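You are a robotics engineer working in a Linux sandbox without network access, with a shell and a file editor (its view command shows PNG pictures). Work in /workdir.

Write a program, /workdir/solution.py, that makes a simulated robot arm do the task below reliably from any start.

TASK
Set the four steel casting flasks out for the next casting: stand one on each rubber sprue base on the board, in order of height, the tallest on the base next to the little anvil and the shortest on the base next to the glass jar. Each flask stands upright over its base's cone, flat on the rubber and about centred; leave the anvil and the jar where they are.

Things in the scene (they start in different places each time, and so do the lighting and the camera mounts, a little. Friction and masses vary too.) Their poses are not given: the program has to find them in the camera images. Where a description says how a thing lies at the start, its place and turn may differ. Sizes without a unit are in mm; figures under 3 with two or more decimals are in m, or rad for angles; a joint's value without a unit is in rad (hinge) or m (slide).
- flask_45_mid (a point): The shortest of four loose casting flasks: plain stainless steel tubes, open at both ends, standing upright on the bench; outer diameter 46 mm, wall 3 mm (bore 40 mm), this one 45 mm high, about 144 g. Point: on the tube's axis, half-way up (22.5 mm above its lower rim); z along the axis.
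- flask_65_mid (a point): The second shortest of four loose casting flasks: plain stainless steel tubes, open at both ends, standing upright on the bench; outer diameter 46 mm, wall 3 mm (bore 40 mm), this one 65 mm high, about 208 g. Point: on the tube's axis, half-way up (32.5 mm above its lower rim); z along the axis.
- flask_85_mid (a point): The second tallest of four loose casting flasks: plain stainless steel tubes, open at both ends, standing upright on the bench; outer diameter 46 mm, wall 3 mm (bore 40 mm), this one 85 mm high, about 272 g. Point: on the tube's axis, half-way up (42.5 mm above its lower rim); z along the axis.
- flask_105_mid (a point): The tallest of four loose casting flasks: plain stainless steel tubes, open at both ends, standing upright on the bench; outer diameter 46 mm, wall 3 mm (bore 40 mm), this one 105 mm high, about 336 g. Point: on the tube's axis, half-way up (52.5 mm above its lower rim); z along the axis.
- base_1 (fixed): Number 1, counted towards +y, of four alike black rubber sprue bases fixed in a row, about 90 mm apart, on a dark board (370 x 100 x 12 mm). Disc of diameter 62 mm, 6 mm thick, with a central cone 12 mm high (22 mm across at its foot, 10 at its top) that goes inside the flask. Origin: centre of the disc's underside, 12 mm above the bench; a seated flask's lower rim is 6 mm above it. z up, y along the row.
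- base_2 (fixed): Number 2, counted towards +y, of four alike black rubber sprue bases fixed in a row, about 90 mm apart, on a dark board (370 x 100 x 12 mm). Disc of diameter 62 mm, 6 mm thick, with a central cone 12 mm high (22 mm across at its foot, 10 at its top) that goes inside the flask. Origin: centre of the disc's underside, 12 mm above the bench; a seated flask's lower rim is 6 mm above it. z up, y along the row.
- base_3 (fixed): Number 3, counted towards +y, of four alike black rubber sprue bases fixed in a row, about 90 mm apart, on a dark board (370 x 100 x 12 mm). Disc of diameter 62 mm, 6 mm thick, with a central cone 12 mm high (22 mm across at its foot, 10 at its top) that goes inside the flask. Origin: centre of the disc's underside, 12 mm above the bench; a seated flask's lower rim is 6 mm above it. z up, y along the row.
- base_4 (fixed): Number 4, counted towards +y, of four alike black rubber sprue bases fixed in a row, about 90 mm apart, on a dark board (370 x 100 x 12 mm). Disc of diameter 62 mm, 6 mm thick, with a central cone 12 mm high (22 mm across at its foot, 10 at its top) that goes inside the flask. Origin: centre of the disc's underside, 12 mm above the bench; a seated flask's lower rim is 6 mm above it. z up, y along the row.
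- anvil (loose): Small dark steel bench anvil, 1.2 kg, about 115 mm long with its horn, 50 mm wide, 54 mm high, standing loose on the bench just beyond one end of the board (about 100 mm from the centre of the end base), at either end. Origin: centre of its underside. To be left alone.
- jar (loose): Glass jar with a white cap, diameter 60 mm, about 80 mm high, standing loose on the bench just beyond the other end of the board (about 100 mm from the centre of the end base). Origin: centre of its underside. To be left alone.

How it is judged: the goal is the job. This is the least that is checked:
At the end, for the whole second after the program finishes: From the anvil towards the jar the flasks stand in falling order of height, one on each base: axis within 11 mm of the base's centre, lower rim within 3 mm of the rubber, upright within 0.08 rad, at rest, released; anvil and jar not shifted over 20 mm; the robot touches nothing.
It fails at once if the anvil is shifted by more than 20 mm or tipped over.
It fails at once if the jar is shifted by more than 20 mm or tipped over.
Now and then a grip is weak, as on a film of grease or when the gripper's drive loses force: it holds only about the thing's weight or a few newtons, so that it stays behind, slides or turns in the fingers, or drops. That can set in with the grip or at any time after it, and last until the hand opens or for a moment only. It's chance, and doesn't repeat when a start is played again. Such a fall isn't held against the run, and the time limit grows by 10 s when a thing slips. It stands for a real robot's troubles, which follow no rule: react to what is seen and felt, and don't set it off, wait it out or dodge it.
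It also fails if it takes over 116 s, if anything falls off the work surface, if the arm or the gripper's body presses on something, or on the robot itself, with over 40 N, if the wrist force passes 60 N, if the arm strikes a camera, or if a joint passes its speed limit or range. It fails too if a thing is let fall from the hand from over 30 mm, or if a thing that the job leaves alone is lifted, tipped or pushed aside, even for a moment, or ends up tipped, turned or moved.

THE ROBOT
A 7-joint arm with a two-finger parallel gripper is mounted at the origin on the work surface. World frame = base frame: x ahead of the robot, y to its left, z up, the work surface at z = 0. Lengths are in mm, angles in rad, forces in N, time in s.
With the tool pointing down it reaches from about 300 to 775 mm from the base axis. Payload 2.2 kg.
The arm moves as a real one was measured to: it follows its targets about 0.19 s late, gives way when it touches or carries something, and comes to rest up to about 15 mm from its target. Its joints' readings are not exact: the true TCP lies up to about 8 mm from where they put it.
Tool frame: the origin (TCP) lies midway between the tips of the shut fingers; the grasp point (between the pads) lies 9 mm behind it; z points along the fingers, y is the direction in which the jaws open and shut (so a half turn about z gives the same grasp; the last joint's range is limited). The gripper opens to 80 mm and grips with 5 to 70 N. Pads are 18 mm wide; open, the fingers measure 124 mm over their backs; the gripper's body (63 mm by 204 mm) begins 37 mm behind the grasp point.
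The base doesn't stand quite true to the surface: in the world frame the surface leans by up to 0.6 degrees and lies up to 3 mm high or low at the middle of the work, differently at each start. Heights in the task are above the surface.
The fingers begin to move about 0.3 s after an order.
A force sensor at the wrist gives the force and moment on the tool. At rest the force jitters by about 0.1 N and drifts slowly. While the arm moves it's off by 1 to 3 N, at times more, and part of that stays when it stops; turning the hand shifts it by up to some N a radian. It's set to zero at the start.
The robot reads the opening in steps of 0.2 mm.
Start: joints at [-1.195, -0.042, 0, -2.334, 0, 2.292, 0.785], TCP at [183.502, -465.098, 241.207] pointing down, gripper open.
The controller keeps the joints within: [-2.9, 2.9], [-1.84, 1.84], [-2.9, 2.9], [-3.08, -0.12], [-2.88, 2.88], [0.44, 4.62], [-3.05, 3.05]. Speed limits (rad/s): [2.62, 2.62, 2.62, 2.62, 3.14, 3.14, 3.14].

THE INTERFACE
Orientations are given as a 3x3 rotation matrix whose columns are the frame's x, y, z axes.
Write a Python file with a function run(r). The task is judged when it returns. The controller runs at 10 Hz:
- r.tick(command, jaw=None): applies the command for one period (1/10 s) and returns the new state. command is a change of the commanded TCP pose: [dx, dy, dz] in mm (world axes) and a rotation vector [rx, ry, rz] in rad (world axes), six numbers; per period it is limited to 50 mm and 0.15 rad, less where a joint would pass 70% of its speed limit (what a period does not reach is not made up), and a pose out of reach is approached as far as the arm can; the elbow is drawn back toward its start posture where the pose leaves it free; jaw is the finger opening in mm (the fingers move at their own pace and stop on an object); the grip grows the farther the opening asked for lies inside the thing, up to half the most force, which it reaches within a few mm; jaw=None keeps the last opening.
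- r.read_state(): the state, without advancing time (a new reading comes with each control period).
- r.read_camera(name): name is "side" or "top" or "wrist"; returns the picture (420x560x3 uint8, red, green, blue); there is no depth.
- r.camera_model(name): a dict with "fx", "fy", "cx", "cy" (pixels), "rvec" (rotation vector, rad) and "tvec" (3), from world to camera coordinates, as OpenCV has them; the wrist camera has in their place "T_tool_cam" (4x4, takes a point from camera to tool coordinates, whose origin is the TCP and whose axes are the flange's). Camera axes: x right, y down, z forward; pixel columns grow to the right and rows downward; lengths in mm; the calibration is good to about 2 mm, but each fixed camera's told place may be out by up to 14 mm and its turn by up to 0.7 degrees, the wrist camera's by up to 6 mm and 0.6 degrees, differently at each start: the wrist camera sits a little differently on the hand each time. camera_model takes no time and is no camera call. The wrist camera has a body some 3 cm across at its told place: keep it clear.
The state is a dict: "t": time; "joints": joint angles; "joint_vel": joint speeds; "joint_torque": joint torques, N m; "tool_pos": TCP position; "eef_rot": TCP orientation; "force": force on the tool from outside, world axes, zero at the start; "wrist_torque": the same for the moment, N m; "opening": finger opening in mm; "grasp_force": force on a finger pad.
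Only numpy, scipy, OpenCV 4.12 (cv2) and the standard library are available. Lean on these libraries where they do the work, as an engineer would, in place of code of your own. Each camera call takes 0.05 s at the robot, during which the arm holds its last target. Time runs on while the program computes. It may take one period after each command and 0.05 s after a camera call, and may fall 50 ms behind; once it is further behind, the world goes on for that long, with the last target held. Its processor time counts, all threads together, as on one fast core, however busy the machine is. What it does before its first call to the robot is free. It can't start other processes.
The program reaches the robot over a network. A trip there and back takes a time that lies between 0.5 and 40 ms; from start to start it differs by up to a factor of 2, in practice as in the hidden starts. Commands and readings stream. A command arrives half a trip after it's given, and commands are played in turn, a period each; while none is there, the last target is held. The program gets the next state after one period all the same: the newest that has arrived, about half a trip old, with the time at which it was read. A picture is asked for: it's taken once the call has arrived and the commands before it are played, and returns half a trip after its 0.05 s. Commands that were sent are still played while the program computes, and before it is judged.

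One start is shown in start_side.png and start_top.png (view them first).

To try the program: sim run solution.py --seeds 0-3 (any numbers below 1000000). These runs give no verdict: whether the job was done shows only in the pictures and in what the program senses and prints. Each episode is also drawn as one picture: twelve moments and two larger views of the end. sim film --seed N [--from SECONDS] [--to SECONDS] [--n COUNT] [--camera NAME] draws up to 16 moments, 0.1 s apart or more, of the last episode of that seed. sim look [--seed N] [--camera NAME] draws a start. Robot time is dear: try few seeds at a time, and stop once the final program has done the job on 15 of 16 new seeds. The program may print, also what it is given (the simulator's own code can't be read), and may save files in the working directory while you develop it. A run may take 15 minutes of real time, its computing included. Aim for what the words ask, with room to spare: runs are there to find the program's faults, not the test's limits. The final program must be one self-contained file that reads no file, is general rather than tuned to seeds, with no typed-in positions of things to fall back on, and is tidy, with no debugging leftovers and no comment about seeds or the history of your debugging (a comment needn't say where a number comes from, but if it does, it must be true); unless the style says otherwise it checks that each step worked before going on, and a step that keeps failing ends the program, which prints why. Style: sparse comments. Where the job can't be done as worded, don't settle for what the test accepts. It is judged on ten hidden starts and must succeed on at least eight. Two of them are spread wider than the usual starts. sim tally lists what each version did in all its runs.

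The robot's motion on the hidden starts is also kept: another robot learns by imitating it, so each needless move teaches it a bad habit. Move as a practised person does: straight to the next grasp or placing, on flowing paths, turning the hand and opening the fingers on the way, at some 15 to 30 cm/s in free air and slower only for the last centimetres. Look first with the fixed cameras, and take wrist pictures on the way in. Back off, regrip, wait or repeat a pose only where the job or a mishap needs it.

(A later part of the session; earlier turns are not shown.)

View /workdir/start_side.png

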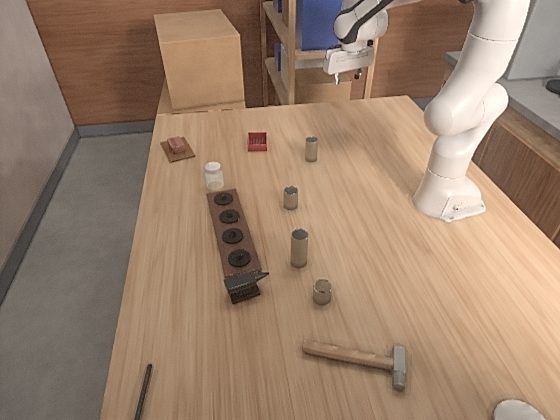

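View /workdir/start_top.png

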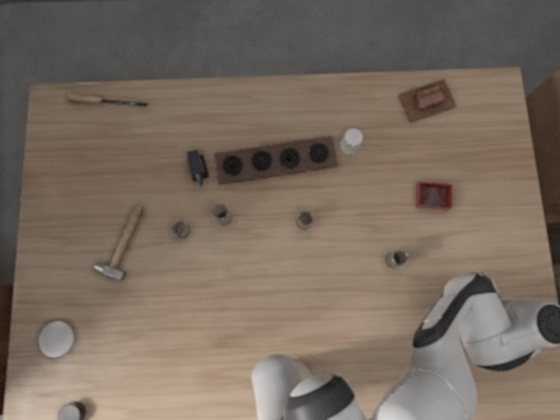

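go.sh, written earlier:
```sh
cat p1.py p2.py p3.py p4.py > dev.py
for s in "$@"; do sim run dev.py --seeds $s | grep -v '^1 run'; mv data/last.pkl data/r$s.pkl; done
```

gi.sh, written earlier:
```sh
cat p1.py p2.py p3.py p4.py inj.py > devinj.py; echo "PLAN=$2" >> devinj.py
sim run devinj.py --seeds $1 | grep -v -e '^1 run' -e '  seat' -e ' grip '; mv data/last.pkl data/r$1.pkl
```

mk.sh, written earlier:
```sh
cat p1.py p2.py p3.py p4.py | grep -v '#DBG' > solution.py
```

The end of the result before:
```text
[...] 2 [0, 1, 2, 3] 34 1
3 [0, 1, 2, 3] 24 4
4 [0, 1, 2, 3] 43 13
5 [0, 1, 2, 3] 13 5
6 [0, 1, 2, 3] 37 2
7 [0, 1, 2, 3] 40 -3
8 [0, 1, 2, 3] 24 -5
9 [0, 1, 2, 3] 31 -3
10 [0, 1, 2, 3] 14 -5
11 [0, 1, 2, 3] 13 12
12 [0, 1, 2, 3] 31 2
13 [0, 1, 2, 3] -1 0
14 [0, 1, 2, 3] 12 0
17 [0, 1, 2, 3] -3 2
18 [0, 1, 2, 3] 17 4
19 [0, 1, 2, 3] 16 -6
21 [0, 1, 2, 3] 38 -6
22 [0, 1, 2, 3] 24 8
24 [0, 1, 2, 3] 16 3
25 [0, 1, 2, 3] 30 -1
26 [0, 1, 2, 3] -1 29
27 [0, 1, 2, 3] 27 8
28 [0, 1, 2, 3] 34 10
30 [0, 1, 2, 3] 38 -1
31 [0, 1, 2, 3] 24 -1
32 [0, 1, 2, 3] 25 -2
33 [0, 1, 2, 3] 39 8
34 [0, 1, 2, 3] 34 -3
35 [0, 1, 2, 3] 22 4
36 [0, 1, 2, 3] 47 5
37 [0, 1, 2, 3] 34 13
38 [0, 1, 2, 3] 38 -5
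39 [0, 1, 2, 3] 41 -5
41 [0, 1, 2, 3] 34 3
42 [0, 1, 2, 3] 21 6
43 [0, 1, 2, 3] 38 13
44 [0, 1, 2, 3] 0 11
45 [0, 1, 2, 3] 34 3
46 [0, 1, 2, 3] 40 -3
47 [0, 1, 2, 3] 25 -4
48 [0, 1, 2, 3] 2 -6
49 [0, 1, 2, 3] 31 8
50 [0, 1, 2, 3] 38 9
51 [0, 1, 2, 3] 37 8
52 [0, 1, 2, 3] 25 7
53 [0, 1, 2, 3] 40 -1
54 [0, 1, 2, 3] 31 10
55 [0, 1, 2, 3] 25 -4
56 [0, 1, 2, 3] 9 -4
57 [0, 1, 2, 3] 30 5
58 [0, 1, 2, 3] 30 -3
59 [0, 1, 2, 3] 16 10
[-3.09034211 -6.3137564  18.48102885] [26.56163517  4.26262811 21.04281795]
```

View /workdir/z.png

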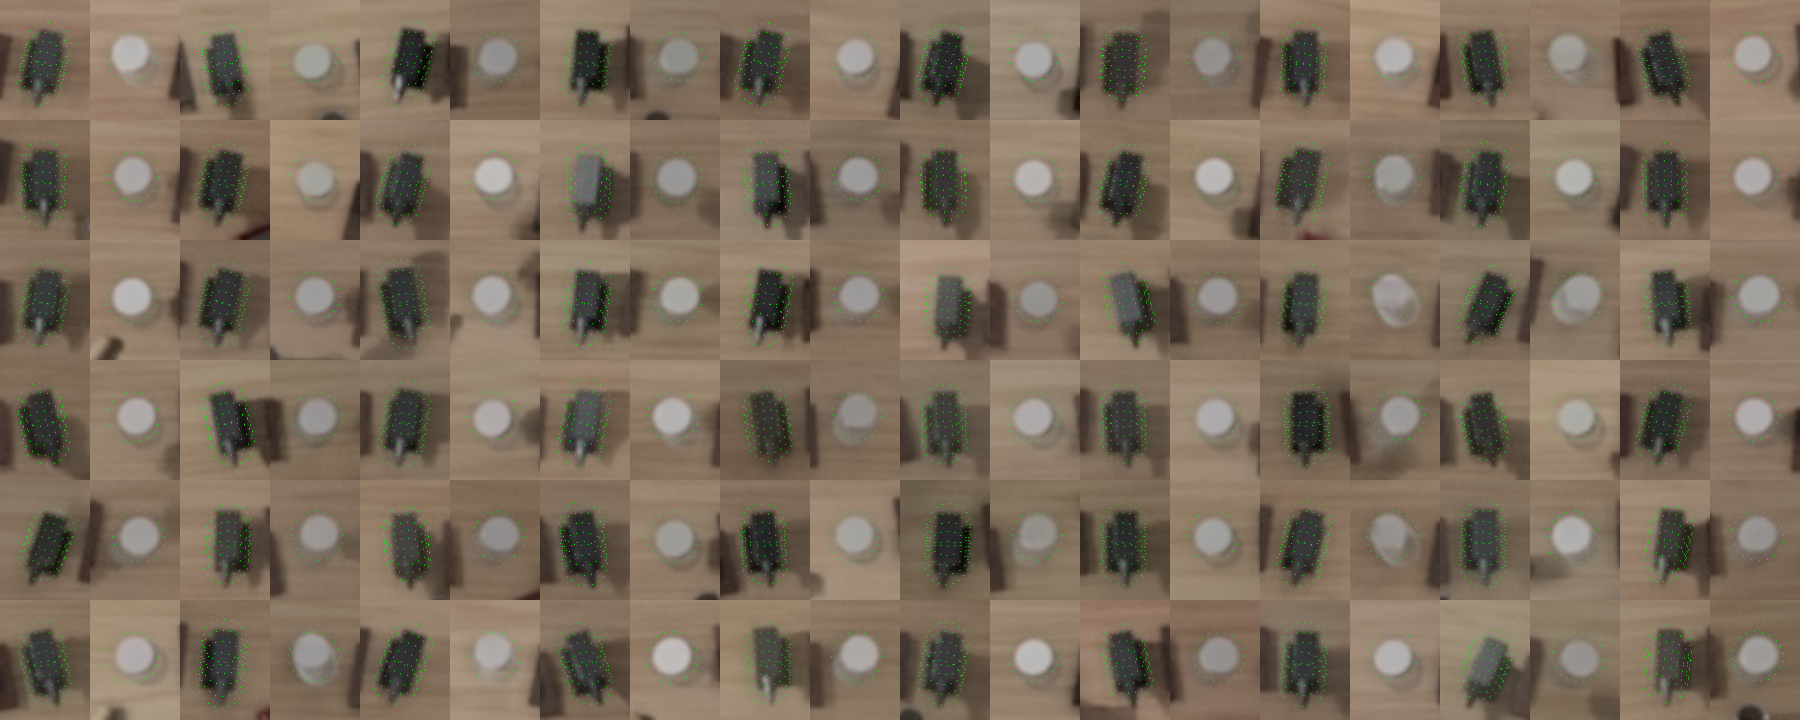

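```bash
cd /workdir && cat p4.py && cat t11.py
```

```bash
cd /workdir && cat p3.py; sed -n 1,60p p1.py; cat go.sh gi.sh mk.sh
```

```text


def hand_gaps(points, yaws, things, opening, hang=None):
    """Level gap between each part of the hand and each thing, and the TCP height that clears it."""
    # Parts as: centre x, y, half sizes x, y, rounding, height of the underside above the TCP.
    parts = [(0, s * (opening / 2 + 10), 11, 10, 0, 0) for s in (-1, 1)]
    parts += [(0, 0, 32, 102, 0, 46), (76, -18, 22, 22, 0, 72)]
    if hang is not None:
        parts.append((0, 0, 0, 0, R_OUT, -hang))
    cx, cy, hx, hy, radius, lift = np.array(parts, float).T[..., None]
    d = things[:, :2] - points[..., None, None, :2]
    cos, sin = np.cos(yaws)[:, None, None], np.sin(yaws)[:, None, None]
    x, y = d[..., 0] * cos + d[..., 1] * sin, d[..., 0] * sin - d[..., 1] * cos
    gaps = np.hypot(np.maximum(abs(x - cx) - hx, 0), np.maximum(abs(y - cy) - hy, 0)) - radius - things[:, 2]
    return gaps, things[:, 3] - lift


def crowding(point, yaws, things, hang=None):
    gaps, clear = hand_gaps(point, yaws, things, OPEN, hang)
    gap = np.maximum(gaps, 3 * (point[2] - clear)).min((1, 2))
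    return (np.maximum(32 - gap, 0) / 10) ** 2 + 1e3 * ~yaw_allowed(yaws, point)


def hand_room(joints, things, bench):
    """Least distance of the leaning hand and forearm, taken as balls, from the things and the bench."""
    tcp, rot, _, origins = kinematics(joints)
    balls = np.array([(0, y, -78, 32) for y in span(72, 36)] + [(76, -18, -92, 24), (0, 0, -140, 48), (0, 0, -200, 55)]
                     + [(0, y, z, 11) for y in (-46, 46) for z in (-10, -32)], float)
    centres = np.vstack([tcp + rot.apply(balls[:, :3]), np.linspace(origins[4], origins[3], 5)])
    radii = np.append(balls[:, 3], [80] * 5)
    gaps = np.hypot(np.maximum(level(centres[:, None] - things[:, :3]) - things[:, 2], 0),
                    np.maximum(centres[:, 2:] - things[:, 3], 0)).min(1)
    return (np.minimum(gaps, centres[:, 2] - bench + 5) - radii).min()


def tipping(centre, yaw, length):
    """TCP line and end rotations that tip a lying tube up onto the end that faces along yaw."""
    ahead, hinge = heading(yaw), heading(yaw + np.pi / 2)
    start = Rotation.from_rotvec(-LEAN * hinge) * pointing_down(yaw)
    grasp = centre - (length / 2 - END_GRIP) * ahead + 2 * UP + start.apply([0, 0, 9])
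    edge = centre + length / 2 * ahead - R_OUT * UP
    u = np.linspace(0, 1, 40)[:, None]
    turns = Rotation.from_rotvec(u * np.pi / 2 * hinge)
    return edge + turns.apply(grasp - edge) + 7 * u * UP, start, turns[-1] * start


def arch(arm, goal, rot, things, leave, enter, hang=None, last_speed=0.0):
    """The lowest up-over-down path that clears all things, with straight ends of the given lengths."""
    start = arm.want
    distance = max(level(goal - start), 1e-3)
    u = np.linspace(0, 1, 50)
    first, last = yaw_of(arm.want_rot, start), yaw_of(rot, goal)
    gaps, clear = hand_gaps(start + u[:, None] * (goal - start), first + ease(u) * (last - first), things,
                            OPEN if hang is None else 2 * R_OUT, hang)
    from_ends = np.minimum(u, 1 - u) * distance
    near = gaps < np.minimum(from_ends - 3, 26)[:, None, None]
    floor = np.where(near, clear + (15 if hang is None else 22), 0).max((1, 2))
    floor = np.maximum(floor, (from_ends > 25) * (CLUTTER_TOP + (hang or 0)))
    options = []
    lift = span(60, 15) + 60
    corners = grid(start[2] + leave + min(leave, 20) + 1 + lift, goal[2] + enter + min(distance + 5, 35) + lift)
    for z0, z1 in corners.reshape(-1, 2):
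        a, b = xyz(start, z0), xyz(goal, z1)
        cut = min(np.linalg.norm(b - a) / 2, 70)
        line = rounded(np.array([start, a, b, goal]), [(z0 - start[2] - leave, cut), (cut, z1 - goal[2] - enter)])
        done = level(line - start) / distance
        options.append((len(line) + 100 * max((np.interp(done, u, floor) - line[:, 2]).max(), 0), line, done))
    _, line, done = min(options, key=lambda option: option[0])
    if distance < 30:
        done = np.linspace(0, 1.6, len(line))
    return Path(line, arm.want_rot, rot, ease(done), last_speed=last_speed)


class Approach:
    """Runs a path whose goal wrist pictures correct on the way; it passes the gate height only after a fix."""

    def __init__(self, arm, path, gate):
        self.arm, self.path, self.goal = arm, path, path.line[-1].copy()
        self.t, self.shift, self.drift = 0.0, np.zeros(3), np.zeros(3)
        self.gate_time = path.times[np.flatnonzero(path.line[:, 2] >= self.goal[2] + gate)[-1]]
        self.fixes, self.waited, self.just_looked = 0, 0, False

    @property
    def overdue(self):
        return self.t - self.path.times[-1]

    @property
    def done(self):
        return self.overdue >= 0

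    @property
    def left(self):
        """Level distance and height of the hand from the goal."""
        d = self.arm.pos - self.goal
        return level(d), d[2]

    def correct(self, goal):
        self.goal, self.fixes = goal, self.fixes + 1

    def step(self, first_due, second_due, adapt=1.0):
        """Moves on by a period; returns a wrist picture if the next of the two fixes is due."""
        look = self.just_looked = (first_due, second_due, False)[self.fixes] and not self.just_looked
        owed = self.goal - self.path.line[-1] - self.shift
        self.drift += limited(limited(0.6 * owed, 8) - self.drift, 4)
        self.shift = self.shift + self.drift
        # A picture holds up the stream of commands, so the step before it is longer.
        dt = PERIOD * (1.4 if look else 1.0)
        if self.t <= self.gate_time and not (self.fixes and level(owed) < 8):
            self.waited += self.gate_time - self.t < dt
            dt = min(dt, 0.6 * (self.gate_time - self.t))
        self.t += dt
        pos, rot = self.path.at(self.t)
        self.arm.step(pos + self.shift, rot, adapt, 2 * PERIOD if look else PERIOD)
        return self.arm.look() if look else None

    def creep(self):
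        self.t += PERIOD
        self.arm.step(xyz(self.goal, self.arm.want[2] - CREEP * PERIOD), adapt=NOT_Z)


class Scene:
    """Where everything is: first from the fixed cameras, then as the wrist camera corrects it."""

    def __init__(self, robot):
        self.top, side = (View(robot.read_camera(n), robot.camera_model(n)) for n in ("top", "side"))
        self.board = find_board(self.top)
        self.seats, anvil, jar = find_bases(self.top, self.board)
        self.keep_off = np.vstack([find_anvil(self.top, anvil, self.board[2]), find_jar(self.top, jar)])
        shift = register(side, self.seats)
        self.feet = find_flasks(self.top, side, self.board, anvil)
        self.bench = 0.0
        self.lying = {}
        self.shift(0.4 * shift)

    def shift(self, by):
        self.feet += by
        self.shift_board(by)
        self.top.pos = self.top.pos + by
        self.bench += by[2]

    def shift_board(self, by):
        self.seats += by
        self.board[:2] += by[:2]
        self.keep_off[:, [0, 1, 3]] += by

    def rim(self, k):
        return self.feet[k] + HEIGHTS[k] * UP

    def on_board(self, points, margin):
        return within(points, self.board, self.board[2], BOARD_W / 2 + margin, BOARD_L / 2 + margin)

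    def things(self, without):
        """Everything but one flask, as upright cylinders: x, y, radius, top."""
        rows = [(*seat[:2], 11, seat[2] + 12) for seat in self.seats]
        for k in set(range(4)) - {without}:
            if k in self.lying:
                pose = self.lying[k]
                rows += [(*(pose[:3] + d * heading(pose[3]))[:2], 27, pose[2] + R_OUT)
                         for d in span(1, 0.5) * (HEIGHTS[k] / 2 - 18)]
            else:
                rows.append((*self.feet[k, :2], R_OUT, self.rim(k)[2]))
        return np.vstack([rows, self.keep_off])

    def clutter(self, spots):
        """How unlike bare bench the first top picture shows the spots, averaged over the first axis."""
        middle = xyz(spots.reshape(-1, 3).mean(0), 0.0)
        d = self.top.colour(xyz(spots, 25.0)) - np.median(self.top.colour(middle + shifts_xy(120, 12)), 0)
        return 4 * np.maximum(0.5 * abs(d[..., 1]) + 3 * abs(d[..., 0] - d[..., 1]) - 0.15, 0).mean(0)

    def grasp_costs(self, k, point, yaws):
        cost = crowding(point, yaws, self.things(k))
        if point[2] < CLUTTER_TOP:
            spots = grid([-62, -52, -42, 42, 52, 62], span(14, 14)).reshape(-1, 2, 1, 1)
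            cost += self.clutter(point + spots[:, 0] * heading(yaws + np.pi / 2) + spots[:, 1] * heading(yaws))
        return cost

    def free_spots(self, k, near, radius):
        """Places on the bench with nothing within radius, the nearest first."""
        spots, things = xyz(near, self.bench) + shifts_xy(8 * radius, radius / 2), self.things(k)
        spots = spots[((level(spots[:, None] - things[:, :3]) - things[:, 2]).min(1) > radius)
                      & ((xyz(self.board, 0.0) - spots) @ heading(self.board[2]) > BOARD_W / 2 + 0.7 * radius)
                      & (abs(level(spots) - 500) < 160) & (abs(spots[:, 1]) < spots[:, 0])]
        if not len(spots):
            raise Failure("there is no free place on the bench")
        clutter = self.clutter(spots + shifts_xy(radius, radius / 3)[:, None])
        return spots[np.argsort(level(spots - near) + 300 * clutter)]

    def resting(self, pose, length):
        """Centre height and slope of a tube lying at a pose on the bench, the board or the bases."""
        along, across = span(1, 0.08) * length / 2, span(18, 3)
        points = pose[:3] + along[:, None, None] * heading(pose[3]) + across[:, None] * heading(pose[3] + np.pi / 2)
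        from_cone = level(points[..., None, :] - self.seats).min(-1)
        ground = (BOARD_TOP * self.on_board(points, 0) + 6 * (from_cone < R_DISC) + np.clip(22 - 2 * from_cone, 0, 12))
        axis = self.bench + (ground + np.sqrt(R_OUT ** 2 - across ** 2)).max(1)
        slopes = span(0.5, 0.02)
        heights = (axis - slopes[:, None] * along).max(1)
        return heights.min(), slopes[heights.argmin()]

    def find_lying(self, view, k):
        length = HEIGHTS[k]
        known = np.vstack([self.things(k), [(*seat[:2], R_DISC, seat[2]) for seat in self.seats]])
        others = known[4:-4]
        best = None, TUBE_SEEN
        for pose in grey_bars(view, xyz(self.feet[k], self.bench), length, 220, known):
            for free in ((18, 18, 3, 0.4 if length > 50 else 1.6, 0.05), (5, 5, 1.5, 0.12, 0.03)):
                z, pose[4] = self.resting(pose, length)
                pose[:3] = view.slide(pose[:3], z)
                pose, score = fit_lying(view, pose, length, np.array(free))
            print('    bar',pose[:3],'%.2f %.2f'%tuple(pose[3:]),'%.2f'%score)  #DBG
            if score > best[1] and np.all(level(others[:, :3] - pose[:3]) > others[:, 2] + 5):
                best = pose, score
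            if best[1] > 1.6 * TUBE_SEEN:
                break
        return best[0]


class Job:
    def __init__(self, robot):
        self.scene, self.arm = Scene(robot), Arm(robot)
        self.anchored = False
        self.seated, self.lost, self.put_off = set(), set(), set()
        self.unchecked = None

    def choose(self):
        """The tallest flask that has room, and roomy yaws for taking and setting it, with little turning."""
        scene, options = self.scene, []
        now = yaw_of(self.arm.want_rot, self.arm.want)
        for k in sorted(set(range(4)) - self.seated):
            if k in scene.lying:
                options.append((max(self.lying_grasp(k)[0], ROOMY) + 100 * (k in self.put_off), k, None, None))
                continue
            yaws, hang = now + span(2.8, 0.1), HEIGHTS[k] - DEPTHS[k]
            take = scene.grasp_costs(k, scene.feet[k] + hang * UP, yaws)
            put = crowding(scene.seats[k] + hang * UP, yaws, np.delete(scene.things(k), k, 0), hang)
            turn = abs(yaws[:, None] - yaws)
            cost = ((take + 0.6 * (yaws - now) ** 2)[:, None] + put + 3 * np.cos(yaws - scene.board[2]) ** 2
                    + 0.8 * turn ** 2)
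            i, j = np.unravel_index(cost.argmin(), cost.shape)
            options.append((max(take[i], put[j], ROOMY), k, yaws[i], yaws[j]))
        return min(options)[1:]

    def way_out(self):
        """How far the hand must rise before its fingers are clear of the flask between them."""
        things = self.scene.things(None)
        between = level(things[:, :3] - self.arm.want) < 30
        return np.max(things[between, 3] + 4 - self.arm.want[2], initial=0)

    def pick(self, k, yaw):
        """Grips a standing flask, correcting the approach by wrist pictures of its rim."""
        arm, scene, depth = self.arm, self.scene, DEPTHS[k]
        regrip = level(scene.feet[k] - arm.want) < 30
        enter = depth + (12 if regrip else 25 if self.anchored else 45)
        path = arch(arm, scene.rim(k) - depth * UP, pointing_down(yaw), scene.things(k), self.way_out(), enter)
        move = Approach(arm, path, depth + 10)
        while not move.done:
            rim, (aside, above) = scene.rim(k), move.left
            first = above > depth and (aside < 10 or aside < 85 and arm.will_see(rim, R_OUT))
            view = move.step(first, above < depth + 38 and not regrip)
            self.check_seated()
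            if arm.bumped and move.t > 0.35:
                raise Mishap("the hand met something on its way in")
            if move.waited > 8:
                raise Mishap("it is not where it was expected")
            if view:
                found, score = search(rim_scores, view, rim, *((8, 4) if move.fixes else (27, 10)))
                print('  rim',k,'%.1f'%arm.state['t'],np.array(move.left),found,found-rim,'%.2f'%score)  #DBG
                if score > RIM_SEEN:
                    if not self.anchored:
                        scene.shift(found - rim)
                    scene.feet[k] = found - HEIGHTS[k] * UP
                    move.correct(found - depth * UP)
        self.anchored = True
        arm.grip()
        print('  grip','%.1f'%arm.state['t'],arm.pos-move.goal,arm.state['force'])  #DBG
        arm.load = WEIGHT_PER_MM * HEIGHTS[k]
        # The jaws centre the flask and square it along their own direction.
        foot, axis = arm.rot.inv().apply([scene.feet[k] - arm.pos, UP]) * [1, 0, 1]
        return Hold(foot, unit(axis))

    def carry(self, k, yaw, hold):
        """Takes the held flask to its base and lets go once the rubber bears it."""
        arm, scene, height = self.arm, self.scene, HEIGHTS[k]
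        rot = pointing_down(yaw) * Rotation.align_vectors([-UP], [hold.axis])[0]
        start, things = scene.feet[k].copy(), scene.things(k)
        path = arch(arm, scene.seats[k] - rot.apply(hold.foot), rot, things, DEPTHS[k], 28, hold.foot[2], CREEP)
        move = Approach(arm, path, 20)
        empty = [j for j in range(4) if j not in self.seated]
        while True:
            seat, (aside, above) = scene.seats[k].copy(), move.left
            over_cone = move.fixes and aside < 8
            scene.feet[k, :2] = (arm.pos + arm.rot.apply(hold.foot))[:2]
< truncated lines 292-295 >
...f the fingers")
            if not (arm.firm or move.fixes) or arm.bumped and move.t > 0.35 or move.waited > 8 or move.overdue > 3:
                print('  WEAK','%.1f'%arm.state['t'],arm.state['grasp_force'],arm.state['force'],move.waited,move.left)  #DBG
                return self.set_down(k, hold, start)
            if move.done:
                move.creep()
                continue
            first = arm.stride[2] < 1 and (aside < 10 or aside < 75 and arm.will_see(seat, R_DISC))
            view = move.step(first and above > 15, 22 < above < 45, NOT_Z if over_cone and above < 10 else 1.0)
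            if view:
                slide = slide_in_hand(view, hold, height)
                hold = Hold(hold.foot - slide * hold.axis, hold.axis)
                found, score = find_seat(view, seat, hold, height, 8 if move.fixes else 22)
                print('  seat',k,'%.1f'%arm.state['t'],np.array(move.left),found,found-seat,'%.2f'%score,'SLIDE %.1f'%slide if slide else '')  #DBG
                if score > SEAT_SEEN:
                    if self.seated:
                        scene.seats[empty] += found - seat
                    else:
                        scene.shift_board(found - seat)
                    move.correct(found - rot.apply(hold.foot))
        print('  down','%.1f'%arm.state['t'],arm.pos-move.goal,arm.state['force'])  #DBG
        if arm.firm and abs(above) < 6:
            scene.seats[empty, 2] += 0.6 * above
        scene.feet[k] = scene.seats[k]
        arm.release()
        self.seated.add(k)
        self.unchecked = k

    def set_down(self, k, hold, start):
        """Stands the held flask on the bench close by, to grip it afresh."""
        arm, scene = self.arm, self.scene
        print(f"The {HEIGHTS[k]:.0f} mm flask: setting it down for a new grip.")
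        arm.brake()
        spot = xyz(arm.want, start[2])
        if level(spot - start) > 15 or self.unsteady(start):
            spot = scene.free_spots(k, arm.want, 50)[0]
            path = arch(arm, spot + (hold.foot[2] + 25) * UP, arm.want_rot, scene.things(k),
                        max(start[2] + hold.foot[2] + 20 - arm.want[2], 0), 0, hold.foot[2], 4 * CREEP)
            arm.follow(path, gripping=True)
        else:
            arm.step()
        arm.lower(spot[2] + hold.foot[2] - 4)
        scene.feet[k] = xyz(arm.pos + arm.rot.apply(hold.foot), spot[2])
        arm.release()

    def unsteady(self, foot):
        """Whether a flask standing here may lean on an edge of the board or of a base."""
        return self.scene.on_board(foot, R_OUT - 4) and level(self.scene.seats - foot).min() > 12

    def note_rim(self, k, rim, tolerance=7.0):
        """Records a standing flask and whether it sits well on its base."""
        self.scene.feet[k] = rim - HEIGHTS[k] * UP
        self.scene.lying.pop(k, None)
        self.lost.discard(k)
        error = self.scene.feet[k] - self.scene.seats[k]
        self.seated.discard(k)
        if level(error) < tolerance and abs(error[2]) < 9:
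            self.seated.add(k)

    def recheck(self, view, k, slack=0.0):
        found, score = search(rim_scores, view, self.scene.rim(k), 12 + 2 * slack, 8)
        print('  CHECK',k,'%.1f'%self.arm.state['t'],found-self.scene.rim(k),'%.2f'%score)  #DBG
        if score < RIM_SEEN:
            self.lost.add(k)
        elif level(found - self.scene.rim(k)) >= slack:
            self.note_rim(k, found)

    def check_seated(self):
        """Looks at the flask just set on its base, once the rising hand has its rim in view."""
        k = self.unchecked
        if k is not None and self.arm.pos[2] > self.scene.rim(k)[2] - 2:
            self.unchecked = None
            self.recheck(self.arm.look(), k)

    def look_down(self, place, z, yaw=None):
        """Brings the wrist camera over a place, the TCP at height z, and takes a picture."""
        arm = self.arm
        middle = np.arctan2(place[1], place[0]) + np.pi / 4
        rot = pointing_down(np.clip(yaw_of(arm.want_rot, place), middle - 2.7, middle + 2.7) if yaw is None else yaw)
        goal = xyz(place + rot.apply([0.3 * z - 55, 18, 0]), z)
        goal[:2] *= np.clip(level(goal), 320, 720) / level(goal)
        corner = xyz(arm.want, max(z, arm.want[2] + 1))
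        cuts = [(max(corner[2] - max(arm.want[2], 125), 0), 0.6 * np.linalg.norm(goal - corner))]
        arm.follow(Path(rounded(np.array([arm.want, corner, goal]), cuts), arm.want_rot, rot),
                   guarded=False, watch=self.check_seated)
        arm.settle()
        return arm.look()

    def find_again(self, k):
        """Looks from above for a flask that has gone astray, and checks its neighbours."""
        scene = self.scene
        self.seated.discard(k)
        for z in (200.0, 380.0):
            view = self.look_down(scene.feet[k], z)
            others = set(range(4)) - self.lost - set(scene.lying)
            for j in others:
                if view.shows(scene.rim(j) + R_OUT * around(8)).all():
                    self.recheck(view, j, z / 25)
            rim, score = find_standing(view, xyz(scene.feet[k], scene.bench), HEIGHTS[k],
                                       [scene.rim(j) for j in others - self.lost])
            print('  FIND',k,'%.1f'%self.arm.state['t'],rim,'%.2f'%score)  #DBG
            if score > RIM_SEEN + 0.1 and (rim[2] - HEIGHTS[k] - scene.bench < 10 or scene.on_board(rim, R_OUT)):
                return self.note_rim(k, rim, 10.0)
            pose = scene.find_lying(view, k)
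            if pose is not None:
                scene.lying[k], scene.feet[k] = pose, xyz(pose, scene.bench)
                return self.lost.discard(k)
        raise Failure(f"the {HEIGHTS[k]:.0f} mm flask is nowhere to be seen")

    def lying_grasp(self, k):
        """Cost, TCP and yaw of the best grasp from above across a lying flask."""
        pose, now = self.scene.lying[k], yaw_of(self.arm.want_rot, self.arm.want)
        yaws, options = pose[3] + span(2, 1) * np.pi, []
        for offset in span(1, 0.5) * min(HEIGHTS[k] / 2 - 14, 16):
            point = pose[:3] + offset * (heading(pose[3]) + pose[4] * UP) - 6 * UP
            options += [(cost + abs(offset) / 12 + 0.2 * abs(yaw - now), point, yaw)
                        for cost, yaw in zip(self.scene.grasp_costs(k, point, yaws), yaws)]
        return min(options, key=lambda option: option[0])

    def can_tip(self, k, centre, yaw):
        line, start, end = tipping(centre, yaw, HEIGHTS[k])
        joints, things = np.array(self.arm.state["joints"]), self.scene.things(k)
        joints[6] -= yaw - yaw_of(self.arm.rot, self.arm.pos)
        halfway = Slerp([0, 1], Rotation.concatenate([start, end]))(0.5)
        if self.scene.on_board(np.array([centre, line[0], line[-1]]), 45).any() or not yaw_allowed(yaw, centre):
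            return False
        if np.any(level(things[:, :3] - line[-1]) - things[:, 2] < R_OUT + 20):
            return False
        poses = (line[0] + 130 * UP, pointing_down(yaw)), (line[0], start), (line[20], halfway), (line[-1], end)
        for pos, rot in poses:
            joints = solve_joints(joints, pos, rot)
            if joints is None or hand_room(joints, things, self.scene.bench) < 12:
                return False
        swept = grid(span(1, 0.2) * (HEIGHTS[k] / 2 + 70), span(100, 20)).reshape(-1, 2, 1)
        return self.scene.clutter(centre + swept[:, 0] * heading(yaw) + swept[:, 1] * heading(yaw + np.pi / 2)) < 0.1

    def tipping_place(self, k):
        """Centre and yaw with which a lying flask can be tipped up, if possible where it lies; None if nowhere."""
        pose, (_, point, now) = self.scene.lying[k], self.lying_grasp(k)
        places = [(pose[:3], yaw) for yaw in (now, now - np.pi, now + np.pi)]
        for spot in self.scene.free_spots(k, point, 80):
            if level(spot) > 390:
                yaws = np.arctan2(spot[1], spot[0]) + np.array([-2.1, -1.6, -1.1, -0.6, 0.6, 1.1, 1.6, 2.1])
                places += [(spot + R_OUT * UP, yaw) for yaw in yaws[np.argsort(abs(yaws - now))]]
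        return next((place for place in places[:320] if self.can_tip(k, *place)), None)

    def move_lying(self, k, centre, new):
        """Lays a lying flask down elsewhere, along a new yaw; returns where its centre came to be."""
        arm, scene = self.arm, self.scene
        pose, (_, point, yaw) = scene.lying[k], self.lying_grasp(k)
        print('  MOVE','%.1f'%arm.state['t'],point,yaw,centre,new)  #DBG
        rot = Rotation.from_rotvec(-pose[4] * heading(pose[3] + np.pi / 2)) * pointing_down(yaw)
        arm.follow(arch(arm, point, rot, scene.things(k), 0, 50))
        arm.grip()
        arm.load = WEIGHT_PER_MM * HEIGHTS[k]
        middle = arm.rot.inv().apply(pose[:3] - arm.pos) * [1, 0, 1]
        goal = centre - pointing_down(new).apply(middle)
        things = scene.things(k) + [0, 0, HEIGHTS[k] / 2, 0]
        leave = np.max(things[level(things[:, :3] - point) < things[:, 2] + 40, 3], initial=20) + 5
        arm.follow(arch(arm, goal + 8 * UP, pointing_down(new), things, leave, 20, R_OUT, CREEP), gripping=True)
        arm.lower(goal[2] - 8)
        centre = xyz(arm.pos + arm.rot.apply(middle), centre[2])
        arm.release()
        return centre

    def stand_up(self, k):
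        """Grips a lying flask by one end with the hand leaning and tips it up onto the other."""
        arm, scene = self.arm, self.scene
        yaw = self.lying_grasp(k)[2]
        pose = scene.find_lying(self.look_down(scene.feet[k], 160.0, yaw), k)
        if pose is None:
            raise Mishap("it no longer lies where it did")
        scene.lying[k] = pose
        place = self.tipping_place(k)
        if place is None:
            if k in self.put_off:
                raise Failure("there is no room to stand the fallen flask up")
            return self.put_off.add(k)
        centre, yaw = place
        in_place = np.array_equal(centre, pose[:3])
        if not in_place:
            centre = self.move_lying(k, centre, yaw)
        scene.feet[k] = xyz(centre, scene.bench)
        line, start, end = tipping(centre, yaw, HEIGHTS[k])
        print('  TIP','%.1f'%arm.state['t'],centre,yaw,in_place)  #DBG
        arm.follow(arch(arm, line[0], start, scene.things(k), *((0, 50) if in_place else (20, 15))))
        arm.settle()
        arm.grip()
        arm.load = WEIGHT_PER_MM * HEIGHTS[k]
        arm.follow(Path(line, start, end, np.linspace(0, 1, len(line)), accel=HEIGHTS[k] / 2), gripping=True)
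        arm.lower(line[-1, 2] - 20)
        print('  UP','%.1f'%arm.state['t'],arm.pos-line[-1],arm.state['force'],arm.state['joints'])  #DBG
        scene.feet[k] = xyz(arm.pos + arm.rot.apply([0, 0, -9]), scene.bench)
        del scene.lying[k]
        arm.release()
        arm.line_to(scene.rim(k) + 30 * UP, pointing_down(yaw))

    def abandon(self, k):
        """Stops after a mishap and frees the hand, first lowering a flask that is still in it."""
        arm = self.arm
        if arm.bumped or arm.stride[2] < -level(arm.stride) / 2:
            arm.step(arm.pos + 5 * UP, adapt=0.0)
            arm.step()
        if arm.load:
            self.scene.feet[k, :2] = arm.last_gripped[:2]
        arm.brake()
        if arm.load and arm.holding:
            with suppress(Mishap):
                arm.lower(self.scene.bench + 12)
        if arm.state["grasp_force"] > 1:
            arm.release()
        arm.jaw, arm.load = OPEN, 0.0
        self.scene.lying.pop(k, None)
        self.lost |= {k, self.unchecked} - {None}
        self.unchecked = None

    def run(self):
        tries = Counter()
        while self.lost or len(self.seated) < 4:
            if self.lost:
                k = min(self.lost)
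                tries[k] += 1
                self.find_again(k)
            else:
                k, take, put = self.choose()
                tries[k] += 1
                print('flask',k,self.scene.feet[k],take and '%.2f %.2f'%(take,put))  #DBG
                try:
                    if k in self.scene.lying:
                        self.stand_up(k)
                    else:
                        hold = self.pick(k, take)
                        if tries[k] > 1 and self.unsteady(self.scene.feet[k]):
                            self.set_down(k, hold, self.scene.feet[k])
                        else:
                            self.carry(k, put, hold)
                except Mishap as mishap:
                    print(f"The {HEIGHTS[k]:.0f} mm flask: {mishap}.")
                    self.abandon(k)
                if len(self.seated) == 4 and not self.lost:
                    self.arm.line_to(self.arm.want + 70 * UP, guarded=False, watch=self.check_seated)
            if tries[k] > MAX_TRIES and (k in self.lost or k not in self.seated):
                raise Failure(f"the {HEIGHTS[k]:.0f} mm flask keeps going wrong")
        errors = level(self.scene.feet - self.scene.seats).round(1)
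        print(f"All four flasks stand on their bases, {errors} mm off centre.")


def run(r):
    cv2.setNumThreads(1)
    np.set_printoptions(precision=1,suppress=True,linewidth=160)  #DBG
    try:
        Job(r).run()
    except Failure as failure:
        print(f"Stopped: {failure}.")
    finally:  #DBG
        import pickle;pickle.dump(dict(L=LOG,P=PICS,D=DBG),open('data/last.pkl','wb'))  #DBG
from solution import *
import pickle
class R:
    def __init__(s,d):s.d=d
    def read_camera(s,n):return s.d[n]
    def camera_model(s,n):return s.d[n+'_m']
class A:pass
I=[];W=[]
for sd in range(60):
    d=pickle.load(open(f'data/s{sd}.pkl','rb'));J=Job.__new__(Job);J.scene=S=Scene(R(d));im=cv2.resize(d['top'][:,:,::-1],None,fx=2,fy=2)
    for x,y,r,t in S.keep_off:
        for q in S.top.project(np.array([x,y,t-BERTH-(10 if t<70 else 0)])+r*around(20)):cv2.circle(im,tuple(np.rint(q*2+.5).astype(int)),0,(0,255,0),-1)
    I.append(np.hstack([cv2.getRectSubPix(im,(90,120),tuple(2*S.top.project(xyz(c,60.)))) for c in S.keep_off[[2,5]]]))
    J.arm=a=A();a.want=d['state']['tool_pos'];a.want_rot=Rotation.from_matrix(d['state']['eef_rot']);J.seated=set();J.put_off=set();o=[];g1=g2=99;T=0
    for _ in range(4):
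        k,take,put=J.choose();hang=HEIGHTS[k]-DEPTHS[k];th=S.things(k);o.append(k)
        for goal,y,lv,en,h in ((S.feet[k]+hang*UP,take,J.way_out(),DEPTHS[k]+25,None),(S.seats[k]+hang*UP,put,DEPTHS[k],28,hang)):
            P=arch(a,goal,pointing_down(y),th,lv,en,h);T+=P.times[-1];ys=yaw_of(a.want_rot,a.want)+P.turned*P.spin[2]
            g,c=hand_gaps(P.line,ys,th,OPEN if h is None else 46,h);g=np.maximum(g,P.line[:,2,None,None]-c).min((0,1))
            g1=min(g1,g[-6:].min()+BERTH);g2=min(g2,g[4:-6][level(th[4:-6,:3]-a.want)>5].min());a.want,a.want_rot=goal,pointing_down(y)
        S.feet[k]=S.seats[k];J.seated.add(k)
    W.append((g1,g2,T))
    if min(g1,g2)<14 or o!=[0,1,2,3]:print(sd,o,round(g1),round(g2))
print(np.min(W,0),np.mean(W,0))
cv2.imwrite('z.png',np.vstack([np.hstack(I[i:i+10]) for i in range(0,60,10)]))
```

```text


def pointing_down(yaw):
    return Rotation.from_euler("xz", [np.pi, yaw])


def yaw_of(rot, pos):
    """The hand's yaw, unwrapped as the last joint has it."""
    x, middle = rot.as_matrix()[:, 0], np.arctan2(pos[1], pos[0]) + np.pi / 4
    return middle + (np.arctan2(x[1], x[0]) - middle + np.pi) % (2 * np.pi) - np.pi


def yaw_allowed(yaws, pos):
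    return abs(yaws - np.arctan2(pos[1], pos[0]) - np.pi / 4) < 2.8


def ease(u):
    u = np.clip(u, 0, 1)
    return u * u * (3 - 2 * u)


def rounded(points, cuts):
    """A dense line through the points, each corner cut by a curve."""
    parts = [points[:1]]
    u = np.linspace(0, 1, 14)[:, None]
    for before, corner, after, (lead, trail) in zip(points, points[1:], points[2:], cuts):
        a, b = corner + lead * unit(before - corner), corner + trail * unit(after - corner)
        parts.append((1 - u) ** 2 * a + 2 * u * (1 - u) * corner + u ** 2 * b)
    line = np.vstack(parts + [points[-1:]])
    length = np.append(0, np.cumsum(np.linalg.norm(np.diff(line, axis=0), axis=1) + 1e-9))
    even = np.linspace(0, length[-1], max(int(length[-1] / 2), 12))
    return np.column_stack([np.interp(even, length, axis) for axis in line.T])


class Path:
    """A line timed within limits on speed, acceleration and rate of turn."""

    def __init__(self, line, start, end, turned=None, last_speed=0.0, accel=ACCEL):
        self.line, self.start = line, start
        self.spin = (yaw_of(end, line[-1]) - yaw_of(start, line[0])) * UP
        self.tilt = (Rotation.from_rotvec(-self.spin) * end * start.inv()).as_rotvec()
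        self.turned = ease(np.linspace(0, 1, len(line))) if turned is None else turned
        steps = np.gradient(line, axis=0)
        ds = max(np.linalg.norm(steps, axis=1).mean(), 1e-3)
        bend = np.linalg.norm(np.gradient(unit(steps), axis=0), axis=1) / ds
        twist = np.gradient(self.turned) * np.linalg.norm((self.spin + self.tilt) / TURN_RATES) / ds
        left = np.arange(len(line))[::-1] * ds
        v = np.minimum.reduce([np.sqrt(1.5 * ACCEL / (bend + 1e-9)), 1 / (abs(twist) + 1e-9),
                               np.minimum((last_speed or 38) + 1.9 * left, SPEED)])
        v[0], v[-1] = 0.0, last_speed
        for order in (v, v[::-1]):
            for i in range(1, len(v)):
                order[i] = min(order[i], np.sqrt(order[i - 1] ** 2 + 2 * accel * ds))
        self.times = np.append(0, np.cumsum(2 * ds / (v[1:] + v[:-1])))

    def at(self, t):
        u = np.interp(t, self.times, self.turned)
        return (np.array([np.interp(t, self.times, axis) for axis in self.line.T]),
                Rotation.from_rotvec(u * self.spin) * Rotation.from_rotvec(u * self.tilt) * self.start)


def kinematics(joints):
    """TCP, tool rotation, Jacobian and the joints' origins."""
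    rot, origin, origins, axes = np.eye(3), np.zeros(3), [], []
    turns = Rotation.from_euler("XZ", np.column_stack([np.array(LINKS)[:, 2] * np.pi / 2, joints])).as_matrix()
    for (a, d, _), turn in zip(LINKS, turns):
        origin = origin + a * rot[:, 0]
        rot = rot @ turn
        origin = origin + d * rot[:, 2]
        origins.append(origin)
        axes.append(rot[:, 2])
    tcp = origin + TOOL_LENGTH * rot[:, 2]
    jacobian = np.hstack([np.cross(axes, tcp - origins), axes]).T
    return tcp, Rotation.from_matrix(rot) * Rotation.from_euler("z", -np.pi / 4), jacobian, np.array(origins)


def solve_joints(joints, pos, rot):
    """The joints the arm would come to on moving to a pose, or None if they near a limit."""
    for _ in range(25):
        tcp, now, jacobian, _ = kinematics(joints)
        error = np.append(limited(pos - tcp, 80), limited((rot * now.inv()).as_rotvec(), 0.4))
        joints = joints + np.linalg.pinv(jacobian) @ error
        if np.all(abs(error) < [2, 2, 2, 0.01, 0.01, 0.01]):
            return joints if np.all((joints > JOINT_RANGE[0] + 0.2) & (joints < JOINT_RANGE[1] - 0.2)) else None
    return None


class Arm:
    """Tracks a wanted pose, making up for the offset that friction and load leave."""

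    def __init__(self, robot):
        self.robot = robot
        self.model = robot.camera_model("wrist")
        self.state = robot.read_state()
        self.mount = calibrate_mount(robot.read_camera("wrist"), self.model, self.state["opening"])
        self.want, self.want_rot = self.pos, self.rot
        self.sent, self.sent_rot = self.pos, self.rot
        self.past = deque([(self.state["t"], self.pos, self.rot)], 6)
        self.error, self.offset, self.sliding = np.zeros(6), np.zeros(6), np.zeros(7)
        self.jaw, self.load, self.stride = OPEN, 0.0, np.zeros(3)
        self.last_gripped = self.pos
        self.lifts, self.held_up, self.sunk = deque([0.0], 21), 0.0, 0.0

    @property
    def pos(self):
        return np.array(self.state["tool_pos"], float)

    @property
    def rot(self):
        return Rotation.from_matrix(self.state["eef_rot"])

    def step(self, pos=None, rot=None, adapt=1.0, period=PERIOD):
        pos, rot = self.want if pos is None else pos, self.want_rot if rot is None else rot
        jac = kinematics(self.state["joints"])[2]
        travel = np.linalg.pinv(jac) @ np.append(pos - self.want, (rot * self.want_rot.inv()).as_rotvec())
        self.sliding = np.clip(self.sliding + travel / 0.002, -1, 1)
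        lead = jac @ (0.9 * DEAD_BAND * self.sliding + EXTRA_LAG * travel / period + GIVE * self.load * jac[2])
        lead -= np.clip(self.offset + 0.5 * self.error, -MAX_OFFSET, MAX_OFFSET)
        move = limited(pos + lead[:3] - self.sent, 48)
        turn = limited((Rotation.from_rotvec(lead[3:]) * rot * self.sent_rot.inv()).as_rotvec(), 0.148)
        height = self.pos[2]
        self.state = self.robot.tick([*move, *turn], self.jaw)
        self.stride, self.want, self.want_rot = (pos - self.want) * PERIOD / period, pos, rot
        if self.state["grasp_force"] > 1:
            self.last_gripped = self.pos
        self.lifts.append(self.state["force"][2])
        self.sent, self.sent_rot = self.sent + move, Rotation.from_rotvec(turn) * self.sent_rot
        self.past.append((self.state["t"], pos, rot))
        now, times = self.rot, [t for t, _, _ in self.past]
        errors = np.array([np.append(self.pos - p, (now * q.inv()).as_rotvec()) for _, p, q in self.past])
        error = np.array([np.interp(times[-1] - LAGS, times, e).mean() for e in errors.T])
        self.error, self.held_up, self.sunk = adapt * error, error[2], height - self.pos[2]
        gain = 0.04 + 0.12 * NOT_Z * (abs(travel).max() < 0.02)
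        self.offset = np.clip(self.offset + gain * self.error, -MAX_OFFSET, MAX_OFFSET)
        LOG.append((self.want, self.want_rot, self.error, dict(self.state,sent=(self.sent,self.sent_rot),load=self.load), self.jaw))  #DBG

    def look(self):
        before, image = self.robot.read_state(), self.robot.read_camera("wrist")
        self.state = after = self.robot.read_state()
        self.past.append((after["t"], self.want, self.want_rot))
        share = np.clip(1 - PICTURE_AGE / max(after["t"] - before["t"], 1e-3), 0, 1)
        pos = (1 - share) * np.array(before["tool_pos"]) + share * self.pos
        rot = Slerp([0, 1], Rotation.from_matrix([before["eef_rot"], after["eef_rot"]]))(share).as_matrix()
        PICS.append((after["t"], image, pos, rot))  #DBG
        return WristView(image, self.model, self.mount, rot, pos)

    def will_see(self, centre, radius):
        """Whether a circle will be in the wrist picture after the next step."""
        soon = (self.pos + self.want) / 2
        p = (self.rot.inv().apply(centre + radius * around(12) - soon) - self.mount[:3, 3]) @ self.mount[:3, :3]
        return np.mean(np.all(abs(p[:, :2]) < [0.56, 0.42] * p[:, 2:], 1)) > 0.9

    @property
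    def holding(self):
        return abs(self.state["opening"] - 2 * R_OUT) < 3.5

    @property
    def firm(self):
        return self.holding and self.state["grasp_force"] > FIRM

    @property
    def bumped(self):
        return np.linalg.norm(self.state["force"]) > BUMP

    def landed(self, expected):
        """Whether something bears the lowered flask; where that is expected, a slight sign will do."""
        relief = np.array(self.lifts)[-2:] - np.median(self.lifts)
        stalled = self.sunk < 0.5 and (self.held_up > 9 or self.held_up > 1.5 and relief[-1] > 0.6 * self.load)
        return relief.min() > self.load + 3 or expected and (stalled or relief[-1] > self.load + 3)

    def brake(self):
        while np.linalg.norm(self.stride) > 9:
            self.step(self.want + self.stride - limited(self.stride, 9))

    def follow(self, path, gripping=False, guarded=True, watch=None):
        for t in np.arange(PERIOD, path.times[-1] + PERIOD, PERIOD):
            self.step(*path.at(t))
            if watch:
                watch()
            if gripping and not self.holding:
                raise Mishap("it slipped out of the fingers")
            if guarded and self.bumped and t > 0.35:
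                raise Mishap("the hand met something")

    def line_to(self, pos, rot=None, **checks):
        rot = self.want_rot if rot is None else rot
        self.follow(Path(rounded(np.array([self.want, pos]), []), self.want_rot, rot), **checks)

    def settle(self):
        for _ in range(3):
            self.step()

    def lower(self, lowest):
        """Lowers the held flask until something bears it."""
        while self.pos[2] > lowest and self.want[2] > lowest - 20 and not self.bumped:
            if not self.holding:
                raise Mishap("it slipped out of the fingers")
            pace = min(CREEP + 3 * max(self.want[2] - lowest - 6, 0), 50 - self.stride[2] / PERIOD, 150)
            self.step(self.want - pace * PERIOD * UP, adapt=NOT_Z)
            if self.landed(self.pos[2] < lowest + 14):
                return

    def grip(self):
        self.jaw = SHUT
        for _ in range(12):
            touching = self.holding
            self.step(adapt=float(self.state["opening"] > 60))
            if self.firm or touching or self.state["opening"] < 2 * R_OUT - 4:
                break
        if not self.holding:
            raise Mishap("the fingers did not close on it")

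    def release(self):
        self.jaw, self.load = OPEN, 0.0
        rest, shut = xyz(self.want, self.pos[2]), self.state["opening"]
        for _ in range(15):
            self.step(rest, adapt=NOT_Z)
            if self.state["opening"] > min(shut + 2, OPEN - 2):
                return
        raise Failure("the fingers do not open")
"""Stand four casting flasks on their sprue bases, tallest by the anvil, shortest by the jar."""
from collections import Counter, deque, namedtuple
from contextlib import suppress
from itertools import combinations

import cv2
import numpy as np
from scipy import ndimage
from scipy.optimize import differential_evolution, least_squares, linear_sum_assignment
from scipy.spatial.transform import Rotation, Slerp

HEIGHTS = (105.0, 85.0, 65.0, 45.0)
R_OUT, R_IN, R_DISC = 23.0, 20.0, 31.0
WEIGHT_PER_MM = 0.0314
BOARD_L, BOARD_W, BOARD_TOP, SEAT, PITCH = 370.0, 100.0, 12.0, 18.0, 90.0
ANVIL_TOP, JAR_TOP, CLUTTER_TOP, BERTH = 54.0, 80.0, 50.0, 6.0

# Denavit-Hartenberg a, d and twist in quarter turns.
LINKS = ((0, 333, 0), (0, 0, -1), (0, 316, 1), (82.5, 0, 1), (-82.5, 384, -1), (0, 0, 1), (88, 0, 1))
TOOL_LENGTH = 219.6
JOINT_RANGE = np.array([[-2.9, -1.84, -2.9, -3.08, -2.88, 0.44, -3.05], [2.9, 1.84, 2.9, -0.12, 2.88, 4.62, 3.05]])
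PAD_CORNER = (7.5, 0.0, -0.5)

# How the joints trail their targets: rad, s, s, rad per N mm.
DEAD_BAND = np.array([1.5, 8, 1.5, 7, 14, 17, 15]) * 1e-3
LAGS = np.array([0.16, 0.24, 0.32])
EXTRA_LAG = np.array([0, 65, 0, 65, 15, 90, 10]) * 1e-3
GIVE = 4.5e-6

PERIOD, PICTURE_AGE = 0.1, 0.055
SPEED, CREEP, ACCEL, TURN_RATES = 260.0, 20.0, 500.0, np.array([0.5, 0.5, 1.1])
MAX_OFFSET = np.array([12, 12, 12, 0.03, 0.03, 0.03])
OPEN, SHUT = 72.0, 32.0
DEPTHS = (27.0, 27.0, 26.0, 21.0)  # fingertips below the upper rim
LEAN, END_GRIP = np.radians(57), 18.0  # grasp for tipping up a fallen flask
FIRM, BUMP = 25.0, 18.0  # N on a pad, N at the wrist
RIM_SEEN, SEAT_SEEN, TUBE_SEEN = 0.4, 0.17, 0.5
ROOMY, MAX_TRIES = 7.0, 10

NOT_Z = np.array([1, 1, 0, 1, 1, 1])
UP = np.array([0.0, 0.0, 1.0])
DBG,LOG,PICS={},[],[]  #DBG

# A held flask's lower end and its axis, in tool coordinates.
Hold = namedtuple("Hold", "foot axis")


class Failure(Exception):
    """Ends the job."""


class Mishap(Exception):
    """A step went wrong; its flask has to be looked for again."""


def xyz(xy, z):
    xy = np.asarray(xy, float)[..., :2]
    return np.concatenate([xy, np.broadcast_to(z, xy.shape[:-1])[..., None]], -1)


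cat p1.py p2.py p3.py p4.py > dev.py
for s in "$@"; do sim run dev.py --seeds $s | grep -v '^1 run'; mv data/last.pkl data/r$s.pkl; done
cat p1.py p2.py p3.py p4.py inj.py > devinj.py; echo "PLAN=$2" >> devinj.py
sim run devinj.py --seeds $1 | grep -v -e '^1 run' -e '  seat' -e ' grip '; mv data/last.pkl data/r$1.pkl
cat p1.py p2.py p3.py p4.py | grep -v '#DBG' > solution.py
```

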